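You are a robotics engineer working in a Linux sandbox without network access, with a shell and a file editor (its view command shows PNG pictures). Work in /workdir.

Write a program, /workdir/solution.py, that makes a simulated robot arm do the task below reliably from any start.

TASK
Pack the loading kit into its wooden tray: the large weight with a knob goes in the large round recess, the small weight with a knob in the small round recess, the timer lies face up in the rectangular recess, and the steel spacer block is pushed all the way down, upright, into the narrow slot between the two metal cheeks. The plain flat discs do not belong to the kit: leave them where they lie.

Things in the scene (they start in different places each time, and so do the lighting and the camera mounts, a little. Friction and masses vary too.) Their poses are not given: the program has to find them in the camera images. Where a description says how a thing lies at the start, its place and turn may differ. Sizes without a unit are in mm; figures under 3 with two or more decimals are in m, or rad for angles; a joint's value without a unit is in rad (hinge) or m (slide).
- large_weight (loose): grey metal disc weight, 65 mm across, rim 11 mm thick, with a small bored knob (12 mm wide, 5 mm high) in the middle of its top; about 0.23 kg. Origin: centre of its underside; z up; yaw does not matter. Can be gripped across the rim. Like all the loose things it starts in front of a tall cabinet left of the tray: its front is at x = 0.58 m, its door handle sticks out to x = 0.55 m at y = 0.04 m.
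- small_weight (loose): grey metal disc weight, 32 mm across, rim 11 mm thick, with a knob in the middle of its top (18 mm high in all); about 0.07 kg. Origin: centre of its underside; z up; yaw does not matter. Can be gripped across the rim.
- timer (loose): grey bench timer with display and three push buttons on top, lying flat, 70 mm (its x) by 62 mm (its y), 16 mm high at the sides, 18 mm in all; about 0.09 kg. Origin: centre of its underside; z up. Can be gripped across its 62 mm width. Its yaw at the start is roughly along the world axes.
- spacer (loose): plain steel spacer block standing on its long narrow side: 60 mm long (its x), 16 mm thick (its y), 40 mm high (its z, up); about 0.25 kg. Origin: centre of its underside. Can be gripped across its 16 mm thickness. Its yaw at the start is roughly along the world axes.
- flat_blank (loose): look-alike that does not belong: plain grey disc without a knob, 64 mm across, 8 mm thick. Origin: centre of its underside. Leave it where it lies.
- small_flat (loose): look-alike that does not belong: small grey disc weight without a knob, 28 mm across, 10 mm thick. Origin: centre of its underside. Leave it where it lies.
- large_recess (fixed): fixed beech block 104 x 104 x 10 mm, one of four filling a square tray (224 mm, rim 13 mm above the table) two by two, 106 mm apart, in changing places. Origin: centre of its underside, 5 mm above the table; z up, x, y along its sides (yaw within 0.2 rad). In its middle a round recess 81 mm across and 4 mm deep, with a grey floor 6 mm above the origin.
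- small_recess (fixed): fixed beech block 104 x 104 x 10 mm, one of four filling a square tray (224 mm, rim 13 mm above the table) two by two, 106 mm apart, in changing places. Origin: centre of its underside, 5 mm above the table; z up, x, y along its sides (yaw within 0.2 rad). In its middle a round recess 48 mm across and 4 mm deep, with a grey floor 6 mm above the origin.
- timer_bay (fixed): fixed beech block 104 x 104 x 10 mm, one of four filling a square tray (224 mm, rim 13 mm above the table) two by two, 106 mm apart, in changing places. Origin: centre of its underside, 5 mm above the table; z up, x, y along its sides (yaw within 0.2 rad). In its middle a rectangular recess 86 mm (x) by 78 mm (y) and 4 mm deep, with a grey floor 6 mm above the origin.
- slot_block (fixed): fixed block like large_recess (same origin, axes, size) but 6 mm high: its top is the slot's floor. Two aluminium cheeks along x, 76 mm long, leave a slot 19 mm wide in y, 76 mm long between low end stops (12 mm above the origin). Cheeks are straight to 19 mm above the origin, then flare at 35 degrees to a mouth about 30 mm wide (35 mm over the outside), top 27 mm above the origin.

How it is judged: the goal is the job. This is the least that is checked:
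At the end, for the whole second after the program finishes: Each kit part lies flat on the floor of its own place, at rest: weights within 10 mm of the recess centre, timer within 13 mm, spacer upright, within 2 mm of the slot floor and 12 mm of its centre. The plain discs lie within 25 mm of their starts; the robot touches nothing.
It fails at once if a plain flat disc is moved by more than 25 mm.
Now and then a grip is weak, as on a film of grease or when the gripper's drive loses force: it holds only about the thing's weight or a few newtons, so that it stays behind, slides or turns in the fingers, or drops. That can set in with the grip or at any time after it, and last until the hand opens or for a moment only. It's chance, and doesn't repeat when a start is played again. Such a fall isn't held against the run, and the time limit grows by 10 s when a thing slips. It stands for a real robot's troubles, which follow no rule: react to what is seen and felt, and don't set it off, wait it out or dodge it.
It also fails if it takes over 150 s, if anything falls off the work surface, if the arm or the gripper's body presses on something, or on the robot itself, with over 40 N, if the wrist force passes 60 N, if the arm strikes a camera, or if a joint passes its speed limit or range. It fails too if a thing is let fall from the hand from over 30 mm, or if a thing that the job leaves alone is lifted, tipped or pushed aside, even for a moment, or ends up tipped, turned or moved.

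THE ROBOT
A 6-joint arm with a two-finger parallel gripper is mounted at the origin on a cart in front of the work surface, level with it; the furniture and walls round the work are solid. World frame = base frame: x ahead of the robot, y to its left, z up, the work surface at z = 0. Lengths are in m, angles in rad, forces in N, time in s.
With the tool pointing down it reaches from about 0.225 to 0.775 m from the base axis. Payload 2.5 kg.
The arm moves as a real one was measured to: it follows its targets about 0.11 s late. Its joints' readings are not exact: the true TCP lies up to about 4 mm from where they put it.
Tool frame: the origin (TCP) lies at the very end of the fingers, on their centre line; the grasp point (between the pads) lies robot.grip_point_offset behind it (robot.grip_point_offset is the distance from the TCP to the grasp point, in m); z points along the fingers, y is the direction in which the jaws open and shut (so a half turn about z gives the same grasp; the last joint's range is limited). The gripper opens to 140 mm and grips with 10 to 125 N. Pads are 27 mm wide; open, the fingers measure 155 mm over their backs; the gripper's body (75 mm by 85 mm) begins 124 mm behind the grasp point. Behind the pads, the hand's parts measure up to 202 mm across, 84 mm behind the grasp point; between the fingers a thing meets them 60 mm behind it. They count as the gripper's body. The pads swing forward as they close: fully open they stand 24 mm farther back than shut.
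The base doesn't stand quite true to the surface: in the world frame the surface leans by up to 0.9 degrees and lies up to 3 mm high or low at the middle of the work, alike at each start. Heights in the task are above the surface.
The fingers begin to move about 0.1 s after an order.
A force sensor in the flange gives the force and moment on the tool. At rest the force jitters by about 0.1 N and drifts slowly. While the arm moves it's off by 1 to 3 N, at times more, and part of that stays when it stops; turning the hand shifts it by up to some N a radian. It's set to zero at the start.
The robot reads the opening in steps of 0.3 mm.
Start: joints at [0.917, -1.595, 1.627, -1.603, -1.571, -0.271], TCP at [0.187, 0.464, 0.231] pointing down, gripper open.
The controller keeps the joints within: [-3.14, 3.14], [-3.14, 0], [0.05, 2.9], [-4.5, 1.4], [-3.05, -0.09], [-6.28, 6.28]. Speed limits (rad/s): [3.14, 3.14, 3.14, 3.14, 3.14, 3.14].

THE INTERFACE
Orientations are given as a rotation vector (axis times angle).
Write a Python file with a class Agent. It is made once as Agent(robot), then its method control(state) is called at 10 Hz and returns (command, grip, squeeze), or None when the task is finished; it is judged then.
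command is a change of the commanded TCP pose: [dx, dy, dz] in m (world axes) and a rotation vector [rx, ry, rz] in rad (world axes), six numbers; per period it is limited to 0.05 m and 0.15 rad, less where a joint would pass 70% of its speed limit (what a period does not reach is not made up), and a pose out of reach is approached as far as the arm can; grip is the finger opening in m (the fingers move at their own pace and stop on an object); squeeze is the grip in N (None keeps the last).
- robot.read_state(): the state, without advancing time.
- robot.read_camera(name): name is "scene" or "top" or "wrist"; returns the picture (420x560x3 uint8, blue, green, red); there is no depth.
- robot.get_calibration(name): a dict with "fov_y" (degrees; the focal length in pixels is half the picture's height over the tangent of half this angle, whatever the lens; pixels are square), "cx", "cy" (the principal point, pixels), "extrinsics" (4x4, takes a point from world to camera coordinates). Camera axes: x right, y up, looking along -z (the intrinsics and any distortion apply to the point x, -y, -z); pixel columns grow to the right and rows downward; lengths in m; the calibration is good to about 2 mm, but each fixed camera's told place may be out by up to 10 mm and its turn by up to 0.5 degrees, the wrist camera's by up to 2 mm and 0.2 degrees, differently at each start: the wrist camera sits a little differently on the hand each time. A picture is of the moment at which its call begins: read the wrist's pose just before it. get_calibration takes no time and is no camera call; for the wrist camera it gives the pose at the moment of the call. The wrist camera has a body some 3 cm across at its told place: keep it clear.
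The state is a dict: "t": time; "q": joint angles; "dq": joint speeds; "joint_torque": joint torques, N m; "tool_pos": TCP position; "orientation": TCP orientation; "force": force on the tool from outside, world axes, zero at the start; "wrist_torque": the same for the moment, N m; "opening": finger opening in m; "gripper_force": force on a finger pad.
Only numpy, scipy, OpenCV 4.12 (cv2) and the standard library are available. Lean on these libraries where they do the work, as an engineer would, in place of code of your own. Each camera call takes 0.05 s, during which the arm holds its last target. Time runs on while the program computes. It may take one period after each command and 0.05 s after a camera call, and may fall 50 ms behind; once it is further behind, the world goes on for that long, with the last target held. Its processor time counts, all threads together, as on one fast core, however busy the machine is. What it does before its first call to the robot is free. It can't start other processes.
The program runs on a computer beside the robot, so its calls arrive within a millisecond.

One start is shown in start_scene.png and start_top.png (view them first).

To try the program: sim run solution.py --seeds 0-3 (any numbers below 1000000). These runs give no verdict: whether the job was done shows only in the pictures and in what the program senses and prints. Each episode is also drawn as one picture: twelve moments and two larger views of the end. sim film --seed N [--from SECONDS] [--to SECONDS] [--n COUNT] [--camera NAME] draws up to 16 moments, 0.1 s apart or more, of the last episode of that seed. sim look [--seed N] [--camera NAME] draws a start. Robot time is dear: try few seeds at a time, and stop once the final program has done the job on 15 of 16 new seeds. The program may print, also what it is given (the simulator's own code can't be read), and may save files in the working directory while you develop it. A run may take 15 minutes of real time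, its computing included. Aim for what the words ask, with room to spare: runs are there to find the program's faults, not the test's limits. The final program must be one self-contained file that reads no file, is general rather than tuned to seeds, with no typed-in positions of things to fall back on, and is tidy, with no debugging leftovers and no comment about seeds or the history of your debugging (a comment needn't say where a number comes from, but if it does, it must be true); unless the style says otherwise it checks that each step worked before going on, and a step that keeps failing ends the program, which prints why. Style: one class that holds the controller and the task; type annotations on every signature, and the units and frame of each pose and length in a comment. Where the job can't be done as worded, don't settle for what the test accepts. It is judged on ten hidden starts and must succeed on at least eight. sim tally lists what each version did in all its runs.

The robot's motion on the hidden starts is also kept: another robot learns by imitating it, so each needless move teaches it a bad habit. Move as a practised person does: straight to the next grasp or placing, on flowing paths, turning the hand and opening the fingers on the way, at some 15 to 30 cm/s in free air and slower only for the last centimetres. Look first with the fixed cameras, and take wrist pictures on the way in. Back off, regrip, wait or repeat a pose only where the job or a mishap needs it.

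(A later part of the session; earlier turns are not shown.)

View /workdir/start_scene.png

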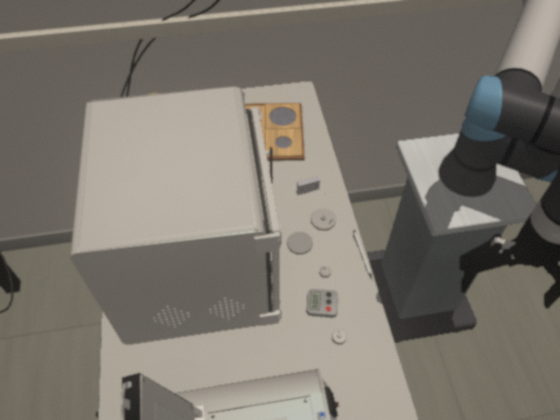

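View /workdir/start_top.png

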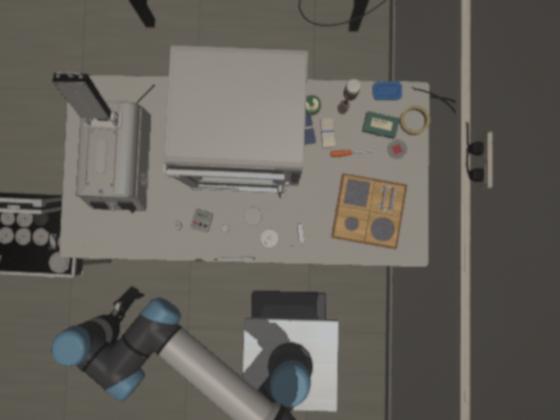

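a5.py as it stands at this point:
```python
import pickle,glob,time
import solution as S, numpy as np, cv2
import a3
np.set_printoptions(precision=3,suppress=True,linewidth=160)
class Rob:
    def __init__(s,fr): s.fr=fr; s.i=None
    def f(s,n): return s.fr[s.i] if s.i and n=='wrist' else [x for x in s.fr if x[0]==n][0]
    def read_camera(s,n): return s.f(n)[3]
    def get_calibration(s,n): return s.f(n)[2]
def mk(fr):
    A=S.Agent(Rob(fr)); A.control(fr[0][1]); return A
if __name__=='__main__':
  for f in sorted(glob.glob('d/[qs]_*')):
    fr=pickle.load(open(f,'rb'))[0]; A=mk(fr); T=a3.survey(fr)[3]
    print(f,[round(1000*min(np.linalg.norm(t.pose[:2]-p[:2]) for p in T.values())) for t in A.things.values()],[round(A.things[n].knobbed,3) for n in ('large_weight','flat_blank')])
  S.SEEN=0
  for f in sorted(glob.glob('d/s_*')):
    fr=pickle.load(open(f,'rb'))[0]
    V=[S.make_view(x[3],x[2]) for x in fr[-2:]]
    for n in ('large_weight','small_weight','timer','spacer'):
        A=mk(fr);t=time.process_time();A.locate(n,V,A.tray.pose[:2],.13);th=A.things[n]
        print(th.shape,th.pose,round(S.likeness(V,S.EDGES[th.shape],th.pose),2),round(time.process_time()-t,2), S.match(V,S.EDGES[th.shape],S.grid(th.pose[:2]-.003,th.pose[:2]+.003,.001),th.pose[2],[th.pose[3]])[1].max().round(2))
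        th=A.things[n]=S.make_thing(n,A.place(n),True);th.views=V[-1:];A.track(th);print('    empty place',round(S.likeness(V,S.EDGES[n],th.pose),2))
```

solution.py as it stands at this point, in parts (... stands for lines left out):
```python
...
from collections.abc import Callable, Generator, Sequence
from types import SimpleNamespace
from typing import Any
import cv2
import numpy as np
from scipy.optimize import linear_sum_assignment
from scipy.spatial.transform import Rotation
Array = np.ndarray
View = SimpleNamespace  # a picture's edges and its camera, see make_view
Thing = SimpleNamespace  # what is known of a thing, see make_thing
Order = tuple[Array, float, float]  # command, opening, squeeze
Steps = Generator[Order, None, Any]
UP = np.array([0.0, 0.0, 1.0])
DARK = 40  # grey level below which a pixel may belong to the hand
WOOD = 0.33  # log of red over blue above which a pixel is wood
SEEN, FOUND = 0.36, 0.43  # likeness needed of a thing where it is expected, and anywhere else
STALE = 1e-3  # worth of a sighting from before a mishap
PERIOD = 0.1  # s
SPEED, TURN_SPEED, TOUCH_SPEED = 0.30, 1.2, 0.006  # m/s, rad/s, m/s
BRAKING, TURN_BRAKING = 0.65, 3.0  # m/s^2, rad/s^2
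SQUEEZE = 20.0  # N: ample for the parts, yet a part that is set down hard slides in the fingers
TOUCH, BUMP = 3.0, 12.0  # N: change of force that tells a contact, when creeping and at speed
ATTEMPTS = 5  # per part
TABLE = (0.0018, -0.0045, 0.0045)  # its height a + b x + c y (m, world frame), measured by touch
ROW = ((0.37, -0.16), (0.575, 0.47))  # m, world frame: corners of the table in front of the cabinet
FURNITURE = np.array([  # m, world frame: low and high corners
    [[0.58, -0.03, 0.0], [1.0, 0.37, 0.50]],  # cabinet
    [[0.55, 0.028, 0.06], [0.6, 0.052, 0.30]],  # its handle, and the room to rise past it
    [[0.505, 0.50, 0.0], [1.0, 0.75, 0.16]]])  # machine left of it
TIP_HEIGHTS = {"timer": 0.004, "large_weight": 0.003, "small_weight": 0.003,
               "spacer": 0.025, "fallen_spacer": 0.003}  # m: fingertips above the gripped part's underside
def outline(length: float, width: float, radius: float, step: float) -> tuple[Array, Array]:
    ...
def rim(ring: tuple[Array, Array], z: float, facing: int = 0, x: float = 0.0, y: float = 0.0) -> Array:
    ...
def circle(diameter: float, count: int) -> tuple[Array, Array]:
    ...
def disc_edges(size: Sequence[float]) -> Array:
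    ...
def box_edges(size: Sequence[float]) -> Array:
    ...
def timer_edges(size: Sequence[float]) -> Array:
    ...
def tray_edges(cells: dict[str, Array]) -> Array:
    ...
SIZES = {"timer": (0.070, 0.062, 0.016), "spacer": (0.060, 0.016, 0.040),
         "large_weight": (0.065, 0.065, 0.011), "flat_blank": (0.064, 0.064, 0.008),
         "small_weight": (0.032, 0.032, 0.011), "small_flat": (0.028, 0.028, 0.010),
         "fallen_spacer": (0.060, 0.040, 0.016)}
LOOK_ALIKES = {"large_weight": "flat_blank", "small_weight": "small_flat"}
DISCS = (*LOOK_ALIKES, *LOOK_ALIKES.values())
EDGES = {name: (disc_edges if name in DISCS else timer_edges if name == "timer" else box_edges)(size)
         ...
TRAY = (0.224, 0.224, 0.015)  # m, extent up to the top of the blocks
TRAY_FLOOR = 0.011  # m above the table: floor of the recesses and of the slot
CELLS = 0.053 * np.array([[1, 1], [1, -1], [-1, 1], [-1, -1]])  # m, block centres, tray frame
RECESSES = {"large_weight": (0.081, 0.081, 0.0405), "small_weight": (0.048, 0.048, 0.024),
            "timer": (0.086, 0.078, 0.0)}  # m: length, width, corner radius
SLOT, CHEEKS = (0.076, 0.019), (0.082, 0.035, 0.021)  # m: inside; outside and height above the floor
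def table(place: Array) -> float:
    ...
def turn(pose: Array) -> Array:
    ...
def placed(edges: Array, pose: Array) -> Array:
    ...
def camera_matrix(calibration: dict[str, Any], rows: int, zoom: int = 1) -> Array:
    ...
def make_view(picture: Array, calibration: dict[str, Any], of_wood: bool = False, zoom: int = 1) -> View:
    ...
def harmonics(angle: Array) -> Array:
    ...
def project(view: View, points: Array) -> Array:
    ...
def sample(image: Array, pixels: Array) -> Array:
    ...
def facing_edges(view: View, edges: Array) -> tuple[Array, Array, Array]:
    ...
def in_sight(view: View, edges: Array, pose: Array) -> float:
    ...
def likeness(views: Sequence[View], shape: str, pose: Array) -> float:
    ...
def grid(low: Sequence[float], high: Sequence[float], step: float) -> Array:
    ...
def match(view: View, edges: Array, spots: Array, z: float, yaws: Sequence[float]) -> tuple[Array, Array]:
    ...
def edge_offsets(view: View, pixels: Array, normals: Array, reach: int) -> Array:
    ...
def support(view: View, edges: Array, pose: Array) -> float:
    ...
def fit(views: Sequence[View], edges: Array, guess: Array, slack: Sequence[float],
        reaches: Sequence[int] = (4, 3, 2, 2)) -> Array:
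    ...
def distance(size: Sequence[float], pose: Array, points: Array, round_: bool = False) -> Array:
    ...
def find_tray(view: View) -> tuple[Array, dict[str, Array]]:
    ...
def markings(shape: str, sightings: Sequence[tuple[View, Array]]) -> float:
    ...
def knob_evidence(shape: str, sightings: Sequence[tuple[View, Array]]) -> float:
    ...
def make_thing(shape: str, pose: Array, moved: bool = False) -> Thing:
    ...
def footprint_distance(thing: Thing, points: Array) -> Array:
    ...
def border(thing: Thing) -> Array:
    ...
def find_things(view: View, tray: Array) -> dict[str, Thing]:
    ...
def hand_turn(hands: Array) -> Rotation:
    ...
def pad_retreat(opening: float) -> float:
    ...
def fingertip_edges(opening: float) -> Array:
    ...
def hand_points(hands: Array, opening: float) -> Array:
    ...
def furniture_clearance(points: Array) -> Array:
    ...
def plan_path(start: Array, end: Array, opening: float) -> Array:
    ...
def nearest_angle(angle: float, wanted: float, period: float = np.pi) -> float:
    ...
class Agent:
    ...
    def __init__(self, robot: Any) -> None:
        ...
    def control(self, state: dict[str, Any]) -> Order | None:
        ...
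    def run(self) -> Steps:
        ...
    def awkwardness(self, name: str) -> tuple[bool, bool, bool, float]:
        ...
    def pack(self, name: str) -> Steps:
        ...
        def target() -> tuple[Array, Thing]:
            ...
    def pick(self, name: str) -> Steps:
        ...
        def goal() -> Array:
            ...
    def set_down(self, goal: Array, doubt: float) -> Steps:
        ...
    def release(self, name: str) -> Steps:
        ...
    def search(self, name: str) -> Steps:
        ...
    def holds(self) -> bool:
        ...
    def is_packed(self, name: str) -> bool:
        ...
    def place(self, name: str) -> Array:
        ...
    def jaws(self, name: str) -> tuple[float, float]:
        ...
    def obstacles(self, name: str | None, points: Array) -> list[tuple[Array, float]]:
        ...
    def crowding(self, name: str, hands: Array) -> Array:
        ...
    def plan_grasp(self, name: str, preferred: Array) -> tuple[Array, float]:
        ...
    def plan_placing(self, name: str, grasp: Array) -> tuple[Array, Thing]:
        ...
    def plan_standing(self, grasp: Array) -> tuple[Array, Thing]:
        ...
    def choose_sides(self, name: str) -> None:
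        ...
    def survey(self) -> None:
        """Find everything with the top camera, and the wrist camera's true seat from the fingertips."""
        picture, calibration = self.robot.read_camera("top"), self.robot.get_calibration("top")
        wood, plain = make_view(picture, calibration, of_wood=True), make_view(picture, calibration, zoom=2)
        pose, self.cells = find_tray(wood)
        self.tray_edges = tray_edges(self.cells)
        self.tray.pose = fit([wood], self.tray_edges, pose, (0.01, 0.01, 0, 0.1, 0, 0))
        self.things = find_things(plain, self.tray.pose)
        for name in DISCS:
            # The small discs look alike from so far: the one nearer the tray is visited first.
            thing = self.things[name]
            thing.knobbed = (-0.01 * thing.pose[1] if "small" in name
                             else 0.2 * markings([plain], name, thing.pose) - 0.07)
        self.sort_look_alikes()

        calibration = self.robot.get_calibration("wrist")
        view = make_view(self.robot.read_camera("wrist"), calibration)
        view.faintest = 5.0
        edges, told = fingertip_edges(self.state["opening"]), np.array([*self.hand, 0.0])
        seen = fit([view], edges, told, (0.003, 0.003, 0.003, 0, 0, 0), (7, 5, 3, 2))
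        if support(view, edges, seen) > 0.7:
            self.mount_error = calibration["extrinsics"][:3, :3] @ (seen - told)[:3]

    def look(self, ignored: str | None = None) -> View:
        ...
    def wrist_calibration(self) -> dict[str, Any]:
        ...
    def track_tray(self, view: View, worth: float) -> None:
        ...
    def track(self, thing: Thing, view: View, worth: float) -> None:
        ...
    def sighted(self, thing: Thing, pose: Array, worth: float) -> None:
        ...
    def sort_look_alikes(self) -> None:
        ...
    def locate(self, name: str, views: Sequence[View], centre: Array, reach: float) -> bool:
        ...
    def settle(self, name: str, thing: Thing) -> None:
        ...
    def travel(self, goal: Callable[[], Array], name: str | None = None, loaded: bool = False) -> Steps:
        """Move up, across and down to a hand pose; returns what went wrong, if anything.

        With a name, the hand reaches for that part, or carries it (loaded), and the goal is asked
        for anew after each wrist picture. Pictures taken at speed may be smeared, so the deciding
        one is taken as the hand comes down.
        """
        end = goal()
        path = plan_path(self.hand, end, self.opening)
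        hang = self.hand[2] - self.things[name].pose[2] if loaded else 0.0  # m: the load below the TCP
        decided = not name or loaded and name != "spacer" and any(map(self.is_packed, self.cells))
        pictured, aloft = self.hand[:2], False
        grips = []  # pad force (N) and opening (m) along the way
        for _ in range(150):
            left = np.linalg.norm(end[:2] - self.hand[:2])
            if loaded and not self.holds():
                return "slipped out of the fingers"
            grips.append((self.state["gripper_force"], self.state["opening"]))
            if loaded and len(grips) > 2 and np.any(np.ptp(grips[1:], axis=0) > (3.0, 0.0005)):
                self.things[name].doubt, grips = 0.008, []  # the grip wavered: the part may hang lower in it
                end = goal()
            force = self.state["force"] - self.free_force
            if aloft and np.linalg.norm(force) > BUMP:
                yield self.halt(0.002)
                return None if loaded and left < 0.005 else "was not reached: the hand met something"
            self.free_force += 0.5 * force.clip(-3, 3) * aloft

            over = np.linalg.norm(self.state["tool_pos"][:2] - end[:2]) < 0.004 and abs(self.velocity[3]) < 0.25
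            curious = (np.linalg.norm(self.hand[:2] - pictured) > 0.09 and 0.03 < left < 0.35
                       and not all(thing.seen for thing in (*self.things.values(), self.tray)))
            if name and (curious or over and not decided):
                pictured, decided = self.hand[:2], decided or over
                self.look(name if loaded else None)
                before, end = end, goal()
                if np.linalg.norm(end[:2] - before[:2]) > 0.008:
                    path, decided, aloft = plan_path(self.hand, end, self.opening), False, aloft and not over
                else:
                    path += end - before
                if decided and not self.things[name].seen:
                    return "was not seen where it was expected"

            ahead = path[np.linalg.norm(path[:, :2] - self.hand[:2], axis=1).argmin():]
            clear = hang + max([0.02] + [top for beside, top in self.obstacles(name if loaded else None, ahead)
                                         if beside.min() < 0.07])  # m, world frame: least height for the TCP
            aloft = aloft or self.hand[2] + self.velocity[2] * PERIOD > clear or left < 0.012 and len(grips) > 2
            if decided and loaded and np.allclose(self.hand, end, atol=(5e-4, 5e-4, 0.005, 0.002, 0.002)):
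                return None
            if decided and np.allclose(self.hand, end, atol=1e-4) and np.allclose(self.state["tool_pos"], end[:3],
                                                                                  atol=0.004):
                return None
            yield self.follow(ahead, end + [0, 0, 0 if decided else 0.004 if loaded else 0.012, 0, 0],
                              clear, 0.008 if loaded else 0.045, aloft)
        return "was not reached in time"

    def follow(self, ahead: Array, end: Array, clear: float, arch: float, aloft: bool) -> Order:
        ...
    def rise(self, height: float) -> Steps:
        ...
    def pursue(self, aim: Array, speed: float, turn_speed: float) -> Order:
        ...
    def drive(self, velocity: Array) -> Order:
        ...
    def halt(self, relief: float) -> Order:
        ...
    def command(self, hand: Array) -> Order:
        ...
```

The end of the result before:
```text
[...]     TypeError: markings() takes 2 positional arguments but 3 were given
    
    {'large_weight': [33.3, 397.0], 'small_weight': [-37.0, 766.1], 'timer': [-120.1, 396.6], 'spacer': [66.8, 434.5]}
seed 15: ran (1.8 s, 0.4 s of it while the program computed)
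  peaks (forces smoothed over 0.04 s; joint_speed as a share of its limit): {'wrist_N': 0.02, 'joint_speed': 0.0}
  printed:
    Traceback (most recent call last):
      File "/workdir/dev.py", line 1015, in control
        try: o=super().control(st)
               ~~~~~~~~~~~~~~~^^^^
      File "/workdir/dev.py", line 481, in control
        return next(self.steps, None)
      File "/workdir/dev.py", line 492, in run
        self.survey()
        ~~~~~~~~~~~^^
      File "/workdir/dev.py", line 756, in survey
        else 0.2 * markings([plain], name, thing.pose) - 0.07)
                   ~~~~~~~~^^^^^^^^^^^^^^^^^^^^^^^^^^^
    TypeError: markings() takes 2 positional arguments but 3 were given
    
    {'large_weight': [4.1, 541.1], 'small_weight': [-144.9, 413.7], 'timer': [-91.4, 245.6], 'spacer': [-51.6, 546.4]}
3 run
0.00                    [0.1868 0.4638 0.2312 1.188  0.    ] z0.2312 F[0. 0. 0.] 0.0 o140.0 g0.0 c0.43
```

```bash
cd /workdir; cat ed.py - > e9.py <<'E'
rep("markings([plain], name, thing.pose)","markings(name, [(plain, thing.pose)])")
rep("np.allclose(self.hand, end, atol=(5e-4, 5e-4, 0.005, 0.002, 0.002))","np.all(np.abs(self.hand - end) < (5e-4, 5e-4, 0.005, 0.002, 0.002))")
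save()
E
python3 e9.py; OMP_NUM_THREADS=1 python3 -c "
from a5 import *
fr=pickle.load(open('d/r_0.4967.pkl','rb'))[0];A=mk(fr)
for i in range(2,9): A.robot.i=i;A.look()
print({n:(round(t.seen,2),round(t.knobbed,2)) for n,t in A.things.items()})" && sim run dev.py --seeds 11,13,15; cat d/r_0.4896.txt | awk '/^ /||$1<8' | cut -c1-125
```

```text
[0.5065 0.5032 0.0147] [ 0.6824  0.8584  0.2992 -1.4781 -0.3058  0.4576]
[0.538  0.5086 0.1181] [  6.1084  -4.3934 -13.9431   1.4099   6.9869  -1.8932]
{'timer': (np.float64(0.12), 0.0), 'large_weight': (np.float64(0.12), 0.07), 'flat_blank': (np.float64(0.28), np.float64(-0.07)), 'spacer': (np.float64(0.11), 0.0), 'small_weight': (np.float64(0.18), np.float64(0.18)), 'small_flat': (np.float64(0.15), np.float64(-0.12))}
seed 11: ran (28.06 s, 0.61 s of it while the program computed)
  peaks (forces smoothed over 0.04 s; joint_speed as a share of its limit): {'wrist_N': 7.08, 'joint_speed': 0.52}
  printed:
    log 0.5019
      t7.0 w61.0 touch-0.5 Fmax[1.8 2.8 5.7] hand[ 0.48 -0.21  0.01  2.96  0.  ] d(0.0,)
      t14.6 w29.5 touch-0.3 Fmax[1.6 2.2 7. ] hand[ 0.46 -0.32  0.01  3.14  0.  ] d(0.0,)
      t20.1 w60.3 touch-0.2 Fmax[1.2 1.4 5.9] hand[ 0.58 -0.23  0.01  3.14  0.  ] d(0.0,)
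      t25.8 w14.9 touch-0.7 Fmax[1.3 1.1 7.2] hand[ 0.56 -0.34  0.03  2.96  0.  ] d(0.0,)
    All four parts were seen in their places.
    {'large_weight': [3.5, 0.3], 'small_weight': [2.4, -0.2], 'timer': [1.8, -1.3], 'spacer': [1.0, -0.5]}
seed 13: ran (30.22 s, 0.47 s of it while the program computed)
  peaks (forces smoothed over 0.04 s; joint_speed as a share of its limit): {'wrist_N': 8.6, 'joint_speed': 0.52}
  printed:
    log 0.4862
      t7.6 w61.0 touch-1.1 Fmax[ 1.5  1.6 10.1] hand[ 0.44 -0.36  0.01  3.14  0.  ] d(0.0,)
      t14.8 w14.9 touch-0.7 Fmax[1.  1.4 7.4] hand[ 0.45 -0.25  0.03  3.05  0.06] d(0.0,)
      t22.5 w61.4 touch-0.7 Fmax[2.4 0.6 3.1] hand[ 0.56 -0.26  0.01  3.05  0.  ] d(0.008,)
      t27.9 w28.5 touch-0.4 Fmax[0.9 1.5 4.7] hand[ 0.55 -0.37  0.01  3.14  0.  ] d(0.0,)
    All four parts were seen in their places.
    {'large_weight': [-1.0, 2.1], 'small_weight': [-0.8, -1.2], 'timer': [0.4, -0.1], 'spacer': [1.4, -0.7]}
seed 15: ran (26.23 s, 0.48 s of it while the program computed)
  peaks (forces smoothed over 0.04 s; joint_speed as a share of its limit): {'wrist_N': 10.9, 'joint_speed': 0.5}
  printed:
    log 0.4896
      t7.2 w14.9 touch-0.5 Fmax[0.7 1.5 7.7] hand[ 0.45 -0.24  0.03  2.96  0.  ] d(0.0,)
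      t13.8 w60.3 touch-0.2 Fmax[ 3.   1.2 11.1] hand[ 0.47 -0.14  0.01  3.14  0.  ] d(0.0,)
      t18.9 w61.0 touch-0.2 Fmax[1.4 0.8 5. ] hand[ 0.57 -0.16  0.01  2.96  0.  ] d(0.0,)
      t23.9 w29.5 touch-0.2 Fmax[3.9 1.4 8. ] hand[ 0.55 -0.26  0.01  3.14  0.  ] d(0.0,)
    All four parts were seen in their places.
    {'large_weight': [2.3, -0.9], 'small_weight': [2.5, -1.1], 'timer': [2.4, -1.5], 'spacer': [0.8, -0.5]}
seed 11 drawn, picture: /workdir/pics/film_59_11.png
seed 13 drawn, picture: /workdir/pics/film_59_13.png
seed 15 drawn, picture: /workdir/pics/film_59_15.png
3 run
0.00 pack/pick/travel   [0.1936 0.4588 0.2227 1.227  0.    ] z0.2312 F[0. 0. 0.] 0.0 o140.0 g0.0 c0.50
0.63 pack/pick/travel   [0.207  0.4489 0.2058 1.305  0.    ] z0.2296 F[-0.2  0.7  0.7] 1.5 o140.0 g0.0 c0.00
0.73 pack/pick/travel   [0.2201 0.4393 0.1858 1.422  0.    ] z0.2211 F[-0.7  0.2  0.5] 1.7 o117.6 g0.0 c0.00
0.83 pack/pick/travel   [0.2331 0.4296 0.1658 1.542  0.    ] z0.2053 F[-0.4  0.3 -0.6] -0.0 o92.5 g0.0 c0.00
0.93 pack/pick/travel   [0.2462 0.42   0.1459 1.662  0.    ] z0.1860 F[ 1.  -0.1  0.1] 0.7 o67.8 g0.0 c0.00
1.03 pack/pick/travel   [0.2593 0.4103 0.1299 1.782  0.    ] z0.1661 F[-0.2 -0.8 -0.1] 0.4 o42.7 g0.0 c0.00
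      #2 large_weight [0.5153 0.2825 0.0008 0.    ] w0.021/0.000 d[  0.1 -10.7   0. ] k0.076
      #2 flat_blank [ 0.4705  0.4034  0.0015 -0.    ] w0.059/0.000 d[ 1.3  4.4 -0. ] k-0.058
      #2 spacer [ 0.3947  0.3027  0.0014 -0.1925] w0.017/0.000 d[  0.3   2.6 -72.5] k0.000
1.13 pack/pick/travel   [0.2732 0.3993 0.1182 1.902  0.    ] z0.1469 F[-0.2  0.4 -0.3] -0.1 o31.2 g0.0 c0.05
1.28 pack/pick/travel   [0.2871 0.3882 0.1103 2.022  0.    ] z0.1288 F[-0.7  0.4  0.3] 0.9 o30.8 g0.0 c0.00
1.38 pack/pick/travel   [0.301  0.3771 0.1064 2.142  0.    ] z0.1189 F[-0.3  0.1 -0.8] -1.0 o30.8 g0.0 c0.00
1.48 pack/pick/travel   [0.315  0.3661 0.1064 2.262  0.    ] z0.1112 F[-0.3 -0.2  0.3] 0.4 o30.8 g0.0 c0.00
1.58 pack/pick/travel   [0.3289 0.355  0.1022 2.382  0.    ] z0.1073 F[ 0.3 -1.7  0.2] 0.6 o30.8 g0.0 c0.00
1.68 pack/pick/travel   [0.3428 0.3439 0.0964 2.502  0.    ] z0.1057 F[-0.2  0.3  0.8] 1.9 o30.8 g0.0 c0.00
      #3 flat_blank [0.4724 0.4024 0.0015 0.    ] w0.201/0.059 d[ 2. -1.  0.] k-0.058
1.78 pack/pick/travel   [0.3567 0.3329 0.09   2.622  0.    ] z0.1019 F[0.2 0.6 0.4] 1.9 o30.8 g0.0 c0.04
1.93 pack/pick/travel   [0.3706 0.3218 0.0832 2.742  0.    ] z0.0955 F[-1.1  0.1 -0. ] 1.5 o30.8 g0.0 c0.00
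2.03 pack/pick/travel   [0.3839 0.3112 0.0763 2.8395 0.    ] z0.0899 F[-0.4 -0.6 -0.4] 0.7 o30.8 g0.0 c0.00
2.13 pack/pick/travel   [0.3922 0.3047 0.0695 2.907  0.    ] z0.0833 F[-0.2  0.3 -0.6] -0.2 o30.8 g0.0 c0.00
2.23 pack/pick/travel   [0.3947 0.3027 0.0557 2.9444 0.    ] z0.0764 F[ 0.7 -0.7  0.1] 0.6 o30.8 g0.0 c0.00
2.33 pack/pick/travel   [0.3947 0.3027 0.0459 2.9491 0.    ] z0.0682 F[-0.1 -0.6 -0.1] 0.2 o30.8 g0.0 c0.00
      #4 large_weight [0.5171 0.2798 0.0008 0.    ] w0.039/0.021 d[ 1.8 -2.7  0. ] k0.076
      #4 flat_blank [0.4712 0.4027 0.0015 0.    ] w0.201/0.201 d[-1.2  0.3 -0. ] k-0.065
      #4 spacer [ 0.3932  0.3032  0.0014 -0.143 ] w0.313/0.017 d[-1.5  0.5 49.5] k0.000
      #4 small_flat [ 0.4097  0.1515  0.0006 -0.    ] w0.128/0.000 d[ 4.4  3.2 -0. ] k-0.002
2.43 pack/pick/travel   [0.3932 0.3032 0.0353 2.9906 0.    ] z0.0564 F[0.1 0.2 0.3] 1.1 o30.8 g0.0 c0.05
2.58 pack/pick/travel   [0.3932 0.3032 0.0287 2.9986 0.    ] z0.0445 F[-0.2  0.2  0.4] 1.5 o30.8 g0.0 c0.00
2.68 pack/pick/travel   [0.3932 0.3032 0.0264 2.9986 0.    ] z0.0360 F[ 0.4 -0.1 -0.4] 0.3 o30.8 g0.0 c0.00
2.78 pack/pick          [0.3932 0.3032 0.0264 2.9986 0.    ] z0.0297 F[-0.2  0.1 -0.4] -0.0 o30.8 g0.0 c0.00
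2.88 pack/pick          [0.3932 0.3032 0.0264 2.9986 0.    ] z0.0269 F[ 0.1 -0.   0.4] 0.7 o30.8 g0.0 c0.00
2.98 pack/travel        [0.3932 0.3032 0.0348 2.9986 0.    ] z0.0266 F[-0.6  1.3  5.2] 5.5 o14.9 g21.1 c0.00
3.08 pack/travel        [0.3932 0.3032 0.0517 2.9986 0.    ] z0.0278 F[ 0.3 -0.8 -4.3] -4.0 o14.9 g20.2 c0.00
3.18 pack/travel        [0.394  0.2948 0.0657 2.9786 0.    ] z0.0362 F[-0.3  0.1 -4.7] -4.4 o14.9 g20.2 c0.00
3.28 pack/travel        [0.3956 0.2779 0.0757 2.9605 0.    ] z0.0509 F[ 0.1  0.5 -2.8] -4.0 o14.9 g20.2 c0.00
3.38 pack/travel        [0.398  0.2527 0.0819 2.9605 0.    ] z0.0645 F[-0.1  0.5 -0.3] -1.8 o14.9 g20.2 c0.00
3.48 pack/travel        [0.4009 0.2228 0.0837 2.9605 0.    ] z0.0746 F[-0.3  0.4 -0.1] -1.8 o14.9 g20.2 c0.00
3.58 pack/travel        [0.4038 0.193  0.0837 2.9605 0.    ] z0.0808 F[-0.7  0.1 -0.3] -2.1 o14.9 g20.2 c0.00
3.68 pack/travel        [0.4066 0.1631 0.0837 2.9605 0.    ] z0.0831 F[ 0.  -0.2 -0.3] -2.6 o14.9 g20.2 c0.00
3.78 pack/travel        [0.4095 0.1332 0.0837 2.9605 0.    ] z0.0835 F[ 0.2 -0.8 -0.2] -2.7 o14.9 g20.2 c0.00
3.88 pack/travel        [0.4124 0.1034 0.0837 2.9605 0.    ] z0.0835 F[ 0.4  0.1 -0.6] -3.6 o14.9 g20.2 c0.00
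3.98 pack/travel        [0.4152 0.0735 0.0837 2.9605 0.    ] z0.0835 F[ 0.1 -0.9  0.6] -1.8 o14.9 g20.2 c0.00
      #5 large_weight [0.5157 0.2772 0.0007 0.    ] w0.026/0.039 d[-1.4 -2.6  0. ] k0.087
      #5 small_flat [ 0.4082  0.1518  0.0006 -0.    ] w0.027/0.128 d[-1.5  0.4 -0. ] k-0.090
4.08 pack/travel        [0.4181 0.0437 0.0837 2.9605 0.    ] z0.0835 F[-0.3  0.5 -0.2] -2.8 o14.9 g20.2 c0.02
4.23 pack/travel        [0.421  0.0138 0.0837 2.9605 0.    ] z0.0835 F[-0.   1.7 -0.3] -3.2 o14.9 g20.2 c0.00
4.33 pack/travel        [ 0.4238 -0.0161  0.0837  2.9605  0.    ] z0.0835 F[ 0.8 -0.7  0.2] -2.5 o14.9 g20.2 c0.00
      #6 timer [ 0.4821  0.0876  0.     -0.1281] w0.024/0.000 d[ 4.1  3.1 -8.1] k0.000
      #6 small_flat [0.4079 0.1518 0.0006 0.    ] w0.014/0.128 d[-1.8  0.4  0. ] k-0.106
4.43 pack/travel        [ 0.4267 -0.0459  0.0837  2.9605  0.    ] z0.0835 F[-0.1 -1.   0.6] -1.4 o14.9 g20.2 c0.03
4.58 pack/travel        [ 0.4296 -0.0758  0.0837  2.9605  0.    ] z0.0834 F[-0.4  0.9 -0.4] -2.9 o14.9 g20.2 c0.00
4.68 pack/travel        [ 0.4324 -0.1057  0.0837  2.9605  0.    ] z0.0835 F[ 0.2 -0.   0.4] -1.6 o14.9 g20.2 c0.00
4.78 pack/travel        [ 0.4353 -0.1355  0.0837  2.9605  0.    ] z0.0835 F[ 0.7  0.1 -0.2] -2.4 o14.9 g20.2 c0.00
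      #7 timer [ 0.4815  0.085   0.     -0.1099] w0.026/0.024 d[-0.6 -2.5 18.2] k0.000
      #7 small_weight [ 0.4763 -0.0344 -0.0005 -0.    ] w0.022/0.000 d[-1.6  4.3 -0. ] k0.000
      #7 tray [ 0.5133 -0.2043 -0.0014 -0.1793] w0.026/0.000 d[ 5.7 -0.6  1.8] k0.000
4.88 pack/travel        [ 0.4408 -0.165   0.0836  2.9623  0.    ] z0.0835 F[ 0.7 -0.4  0.1] -2.1 o14.9 g20.2 c0.05
5.03 pack/travel        [ 0.4451 -0.1944  0.0836  2.9623  0.    ] z0.0834 F[-0.4  0.7  0.4] -1.4 o14.9 g20.2 c0.00
5.13 pack/travel        [ 0.448  -0.2174  0.0836  2.9623  0.    ] z0.0836 F[-0.8 -0.5 -0.2] -2.1 o14.9 g20.2 c0.00
5.23 pack/travel        [ 0.4501 -0.234   0.0836  2.9623  0.    ] z0.0836 F[-0.1 -0.6 -0.1] -2.2 o14.9 g20.2 c0.00
5.33 pack/travel        [ 0.4513 -0.2441  0.0809  2.9623  0.    ] z0.0834 F[ 0.4 -0.4 -0.2] -2.4 o14.9 g20.2 c0.00
5.43 pack/travel        [ 0.4517 -0.247   0.0697  2.9623  0.    ] z0.0829 F[-0.3 -0.3  0.5] -1.2 o14.9 g20.2 c0.00
5.53 pack/travel        [ 0.4517 -0.247   0.0621  2.9623  0.    ] z0.0790 F[-0.1 -0.   0.5] -0.8 o14.9 g20.2 c0.00
      #8 small_weight [ 0.4749 -0.0336 -0.0005  0.    ] w0.144/0.022 d[-1.4  0.8  0. ] k0.008
      #8 tray [ 0.5109 -0.1983 -0.0014 -0.1774] w0.238/0.026 d[-2.4  6.   1.9] k0.000
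5.63 pack/travel        [ 0.4494 -0.2411  0.0562  2.9642  0.    ] z0.0700 F[ 0.2  0.5 -1. ] -3.3 o14.9 g20.2 c0.05
5.78 pack/set_down/set_down [ 0.4494 -0.2411  0.0532  2.9642  0.    ] z0.0613 F[-0.3 -0.4  0.3] -1.7 o14.9 g20.2 c0.00
5.88 pack/set_down/set_down [ 0.4494 -0.2411  0.0502  2.9642  0.    ] z0.0565 F[-0.4  0.6 -1. ] -3.0 o14.9 g20.2 c0.00
5.98 pack/set_down/set_down [ 0.4494 -0.2411  0.0472  2.9642  0.    ] z0.0531 F[ 0.   0.4 -0.5] -2.5 o14.9 g20.2 c0.00
6.08 pack/set_down/set_down [ 0.4494 -0.2411  0.0442  2.9642  0.    ] z0.0500 F[-0.3  0.7  0.2] -1.8 o14.9 g20.2 c0.00
6.18 pack/set_down/set_down [ 0.4494 -0.2411  0.0412  2.9642  0.    ] z0.0470 F[-0.2  0.9  0.5] -1.5 o14.9 g20.2 c0.00
6.28 pack/set_down/set_down [ 0.4494 -0.2411  0.0382  2.9642  0.    ] z0.0440 F[0.3 1.  0.7] -1.3 o14.9 g20.2 c0.00
6.38 pack/set_down/set_down [ 0.4494 -0.2411  0.037   2.9642  0.    ] z0.0410 F[-0.1  0.3 -0.3] -2.3 o14.9 g20.2 c0.00
6.48 pack/set_down/set_down [ 0.4494 -0.2411  0.0364  2.9642  0.    ] z0.0383 F[-0.1  0.6 -0.6] -2.6 o14.9 g20.2 c0.00
6.58 pack/set_down/set_down [ 0.4494 -0.2411  0.0358  2.9642  0.    ] z0.0369 F[ 0.1  0.3 -0.4] -2.4 o14.9 g20.2 c0.00
6.68 pack/set_down/set_down [ 0.4494 -0.2411  0.0352  2.9642  0.    ] z0.0362 F[ 0.2  0.6 -0. ] -2.0 o14.9 g20.2 c0.00
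6.78 pack/set_down/set_down [ 0.4494 -0.2411  0.0346  2.9642  0.    ] z0.0356 F[ 0.2  1.  -0.1] -2.1 o14.9 g20.2 c0.00
6.88 pack/set_down/set_down [ 0.4494 -0.2411  0.034   2.9642  0.    ] z0.0349 F[-0.1  0.9  0. ] -2.0 o14.9 g20.2 c0.00
6.98 pack/set_down/set_down [ 0.4494 -0.2411  0.0334  2.9642  0.    ] z0.0343 F[0.4 0.8 0.5] -1.6 o14.9 g20.2 c0.00
7.08 pack/set_down/set_down [ 0.4493 -0.2411  0.0341  2.9642  0.    ] z0.0339 F[-0.7  1.5  7.7] 5.7 o14.9 g20.9 c0.00
7.18 pack/release       [ 0.4493 -0.2411  0.0341  2.9642  0.    ] z0.0340 F[-0.2  1.1  7.1] 5.1 o14.9 g20.9 c0.00
7.28 pack/release       [ 0.4493 -0.2411  0.0341  2.9642  0.    ] z0.0340 F[0.5 0.1 1.2] -0.8 o14.9 g20.3 c0.00
7.38 pack/rise          [ 0.4493 -0.2411  0.0426  2.9642  0.    ] z0.0341 F[0.2 0.4 3. ] 1.0 o30.8 g0.0 c0.00
7.48 pack/rise          [ 0.4493 -0.2411  0.0595  2.9642  0.    ] z0.0357 F[0.3 0.5 2.2] 0.2 o30.8 g0.0 c0.00
7.58 pack/rise          [ 0.4493 -0.2411  0.0795  2.9642  0.    ] z0.0442 F[-0.3  0.1  0.5] -1.5 o30.8 g0.0 c0.00
7.68 pack/rise          [ 0.4493 -0.2411  0.0995  2.9642  0.    ] z0.0600 F[-0.8  0.7  1.6] -0.4 o30.8 g0.0 c0.00
      #9 spacer [ 0.4494 -0.2415  0.0097 -0.1807] w0.217/0.000 d[-0.  -0.4 -3.3] kinf
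      #9 small_weight [ 0.4764 -0.0312 -0.0005 -0.    ] w0.107/0.144 d[ 1.5  2.5 -0. ] k0.053
      #9 tray [ 0.5111 -0.1981 -0.0014 -0.1782] w0.171/0.238 d[ 0.2  0.2 -0.8] k0.000
7.78 pack/pick/travel   [ 0.4505 -0.2327  0.111   2.9831  0.0064] z0.0792 F[-0.  -0.1  2.8] 0.8 o30.8 g0.0 c0.05
7.93 pack/pick/travel   [ 0.4527 -0.216   0.1147  3.0021  0.0128] z0.1004 F[-0.3 -0.5  0.6] -0.8 o30.8 g0.0 c0.00
      #10 large_weight [0.5153 0.2811 0.0007 0.    ] w0.257/0.039 d[-1.8  1.3  0. ] k0.090
      #10 flat_blank [ 0.4715  0.4022  0.0015 -0.    ] w0.197/0.201 d[ 0.3 -0.4 -0. ] k-0.072
      #10 small_flat [0.409  0.1519 0.0006 0.    ] w0.074/0.128 d[-0.7  0.4  0. ] k-0.111
      #11 timer [ 0.4819  0.0907  0.     -0.1387] w0.039/0.026 d[  0.4   5.7 -28.7] k0.000
      #11 large_weight [ 0.4699 -0.1376  0.0101 -0.    ] w0.183/0.000 d[  1.5  -1.1 178.2] kinf
      #11 small_weight [ 0.4767 -0.0319 -0.0005  0.    ] w0.186/0.107 d[ 0.3 -0.8  0. ] k0.089
      #11 tray [ 0.5114 -0.1989 -0.0014 -0.1825] w0.133/0.171 d[ 0.3 -0.8 -4.3] k0.000
      #12 timer [ 0.4806  0.0891  0.     -0.118 ] w0.258/0.039 d[-1.3 -1.6 20.7] k0.000
      #12 small_weight [ 0.4756 -0.033  -0.0005 -0.    ] w0.131/0.186 d[-1.1 -1.1 -0. ] k0.160
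      #12 small_flat [ 0.408   0.1515  0.0006 -0.    ] w0.430/0.128 d[-1.7 -0.   0. ] k-0.159
      #13 timer [ 0.5743 -0.1572  0.0095 -0.1875] w0.253/0.000 d[ 1.1 -0.8 -5. ] kinf
      #13 small_weight [ 0.4747 -0.0328 -0.0005 -0.    ] w0.194/0.131 d[-0.9  0.2 -0. ] k0.197
      #13 tray [ 0.5101 -0.1996 -0.0014 -0.178 ] w0.230/0.133 d[-1.3 -0.7  4.5] k0.000
      #14 small_weight [ 0.4748 -0.0329 -0.0005 -0.    ] w0.133/0.194 d[ 0.2 -0.1  0. ] k0.267
      #14 small_flat [ 0.4076  0.1517  0.0006 -0.    ] w0.140/0.430 d[-0.4  0.2  0. ] k-0.418
      #14 tray [ 0.5108 -0.1994 -0.0014 -0.1821] w0.046/0.230 d[ 0.7  0.2 -4.1] k0.000
      #15 small_weight [ 0.5553 -0.2611  0.0091  0.    ] w0.136/0.000 d[  2.4   0.1 178. ] kinf
      #15 tray [ 0.5102 -0.1983 -0.0014 -0.1801] w0.255/0.230 d[ 0.1  1.3 -2.1] k0.000
```

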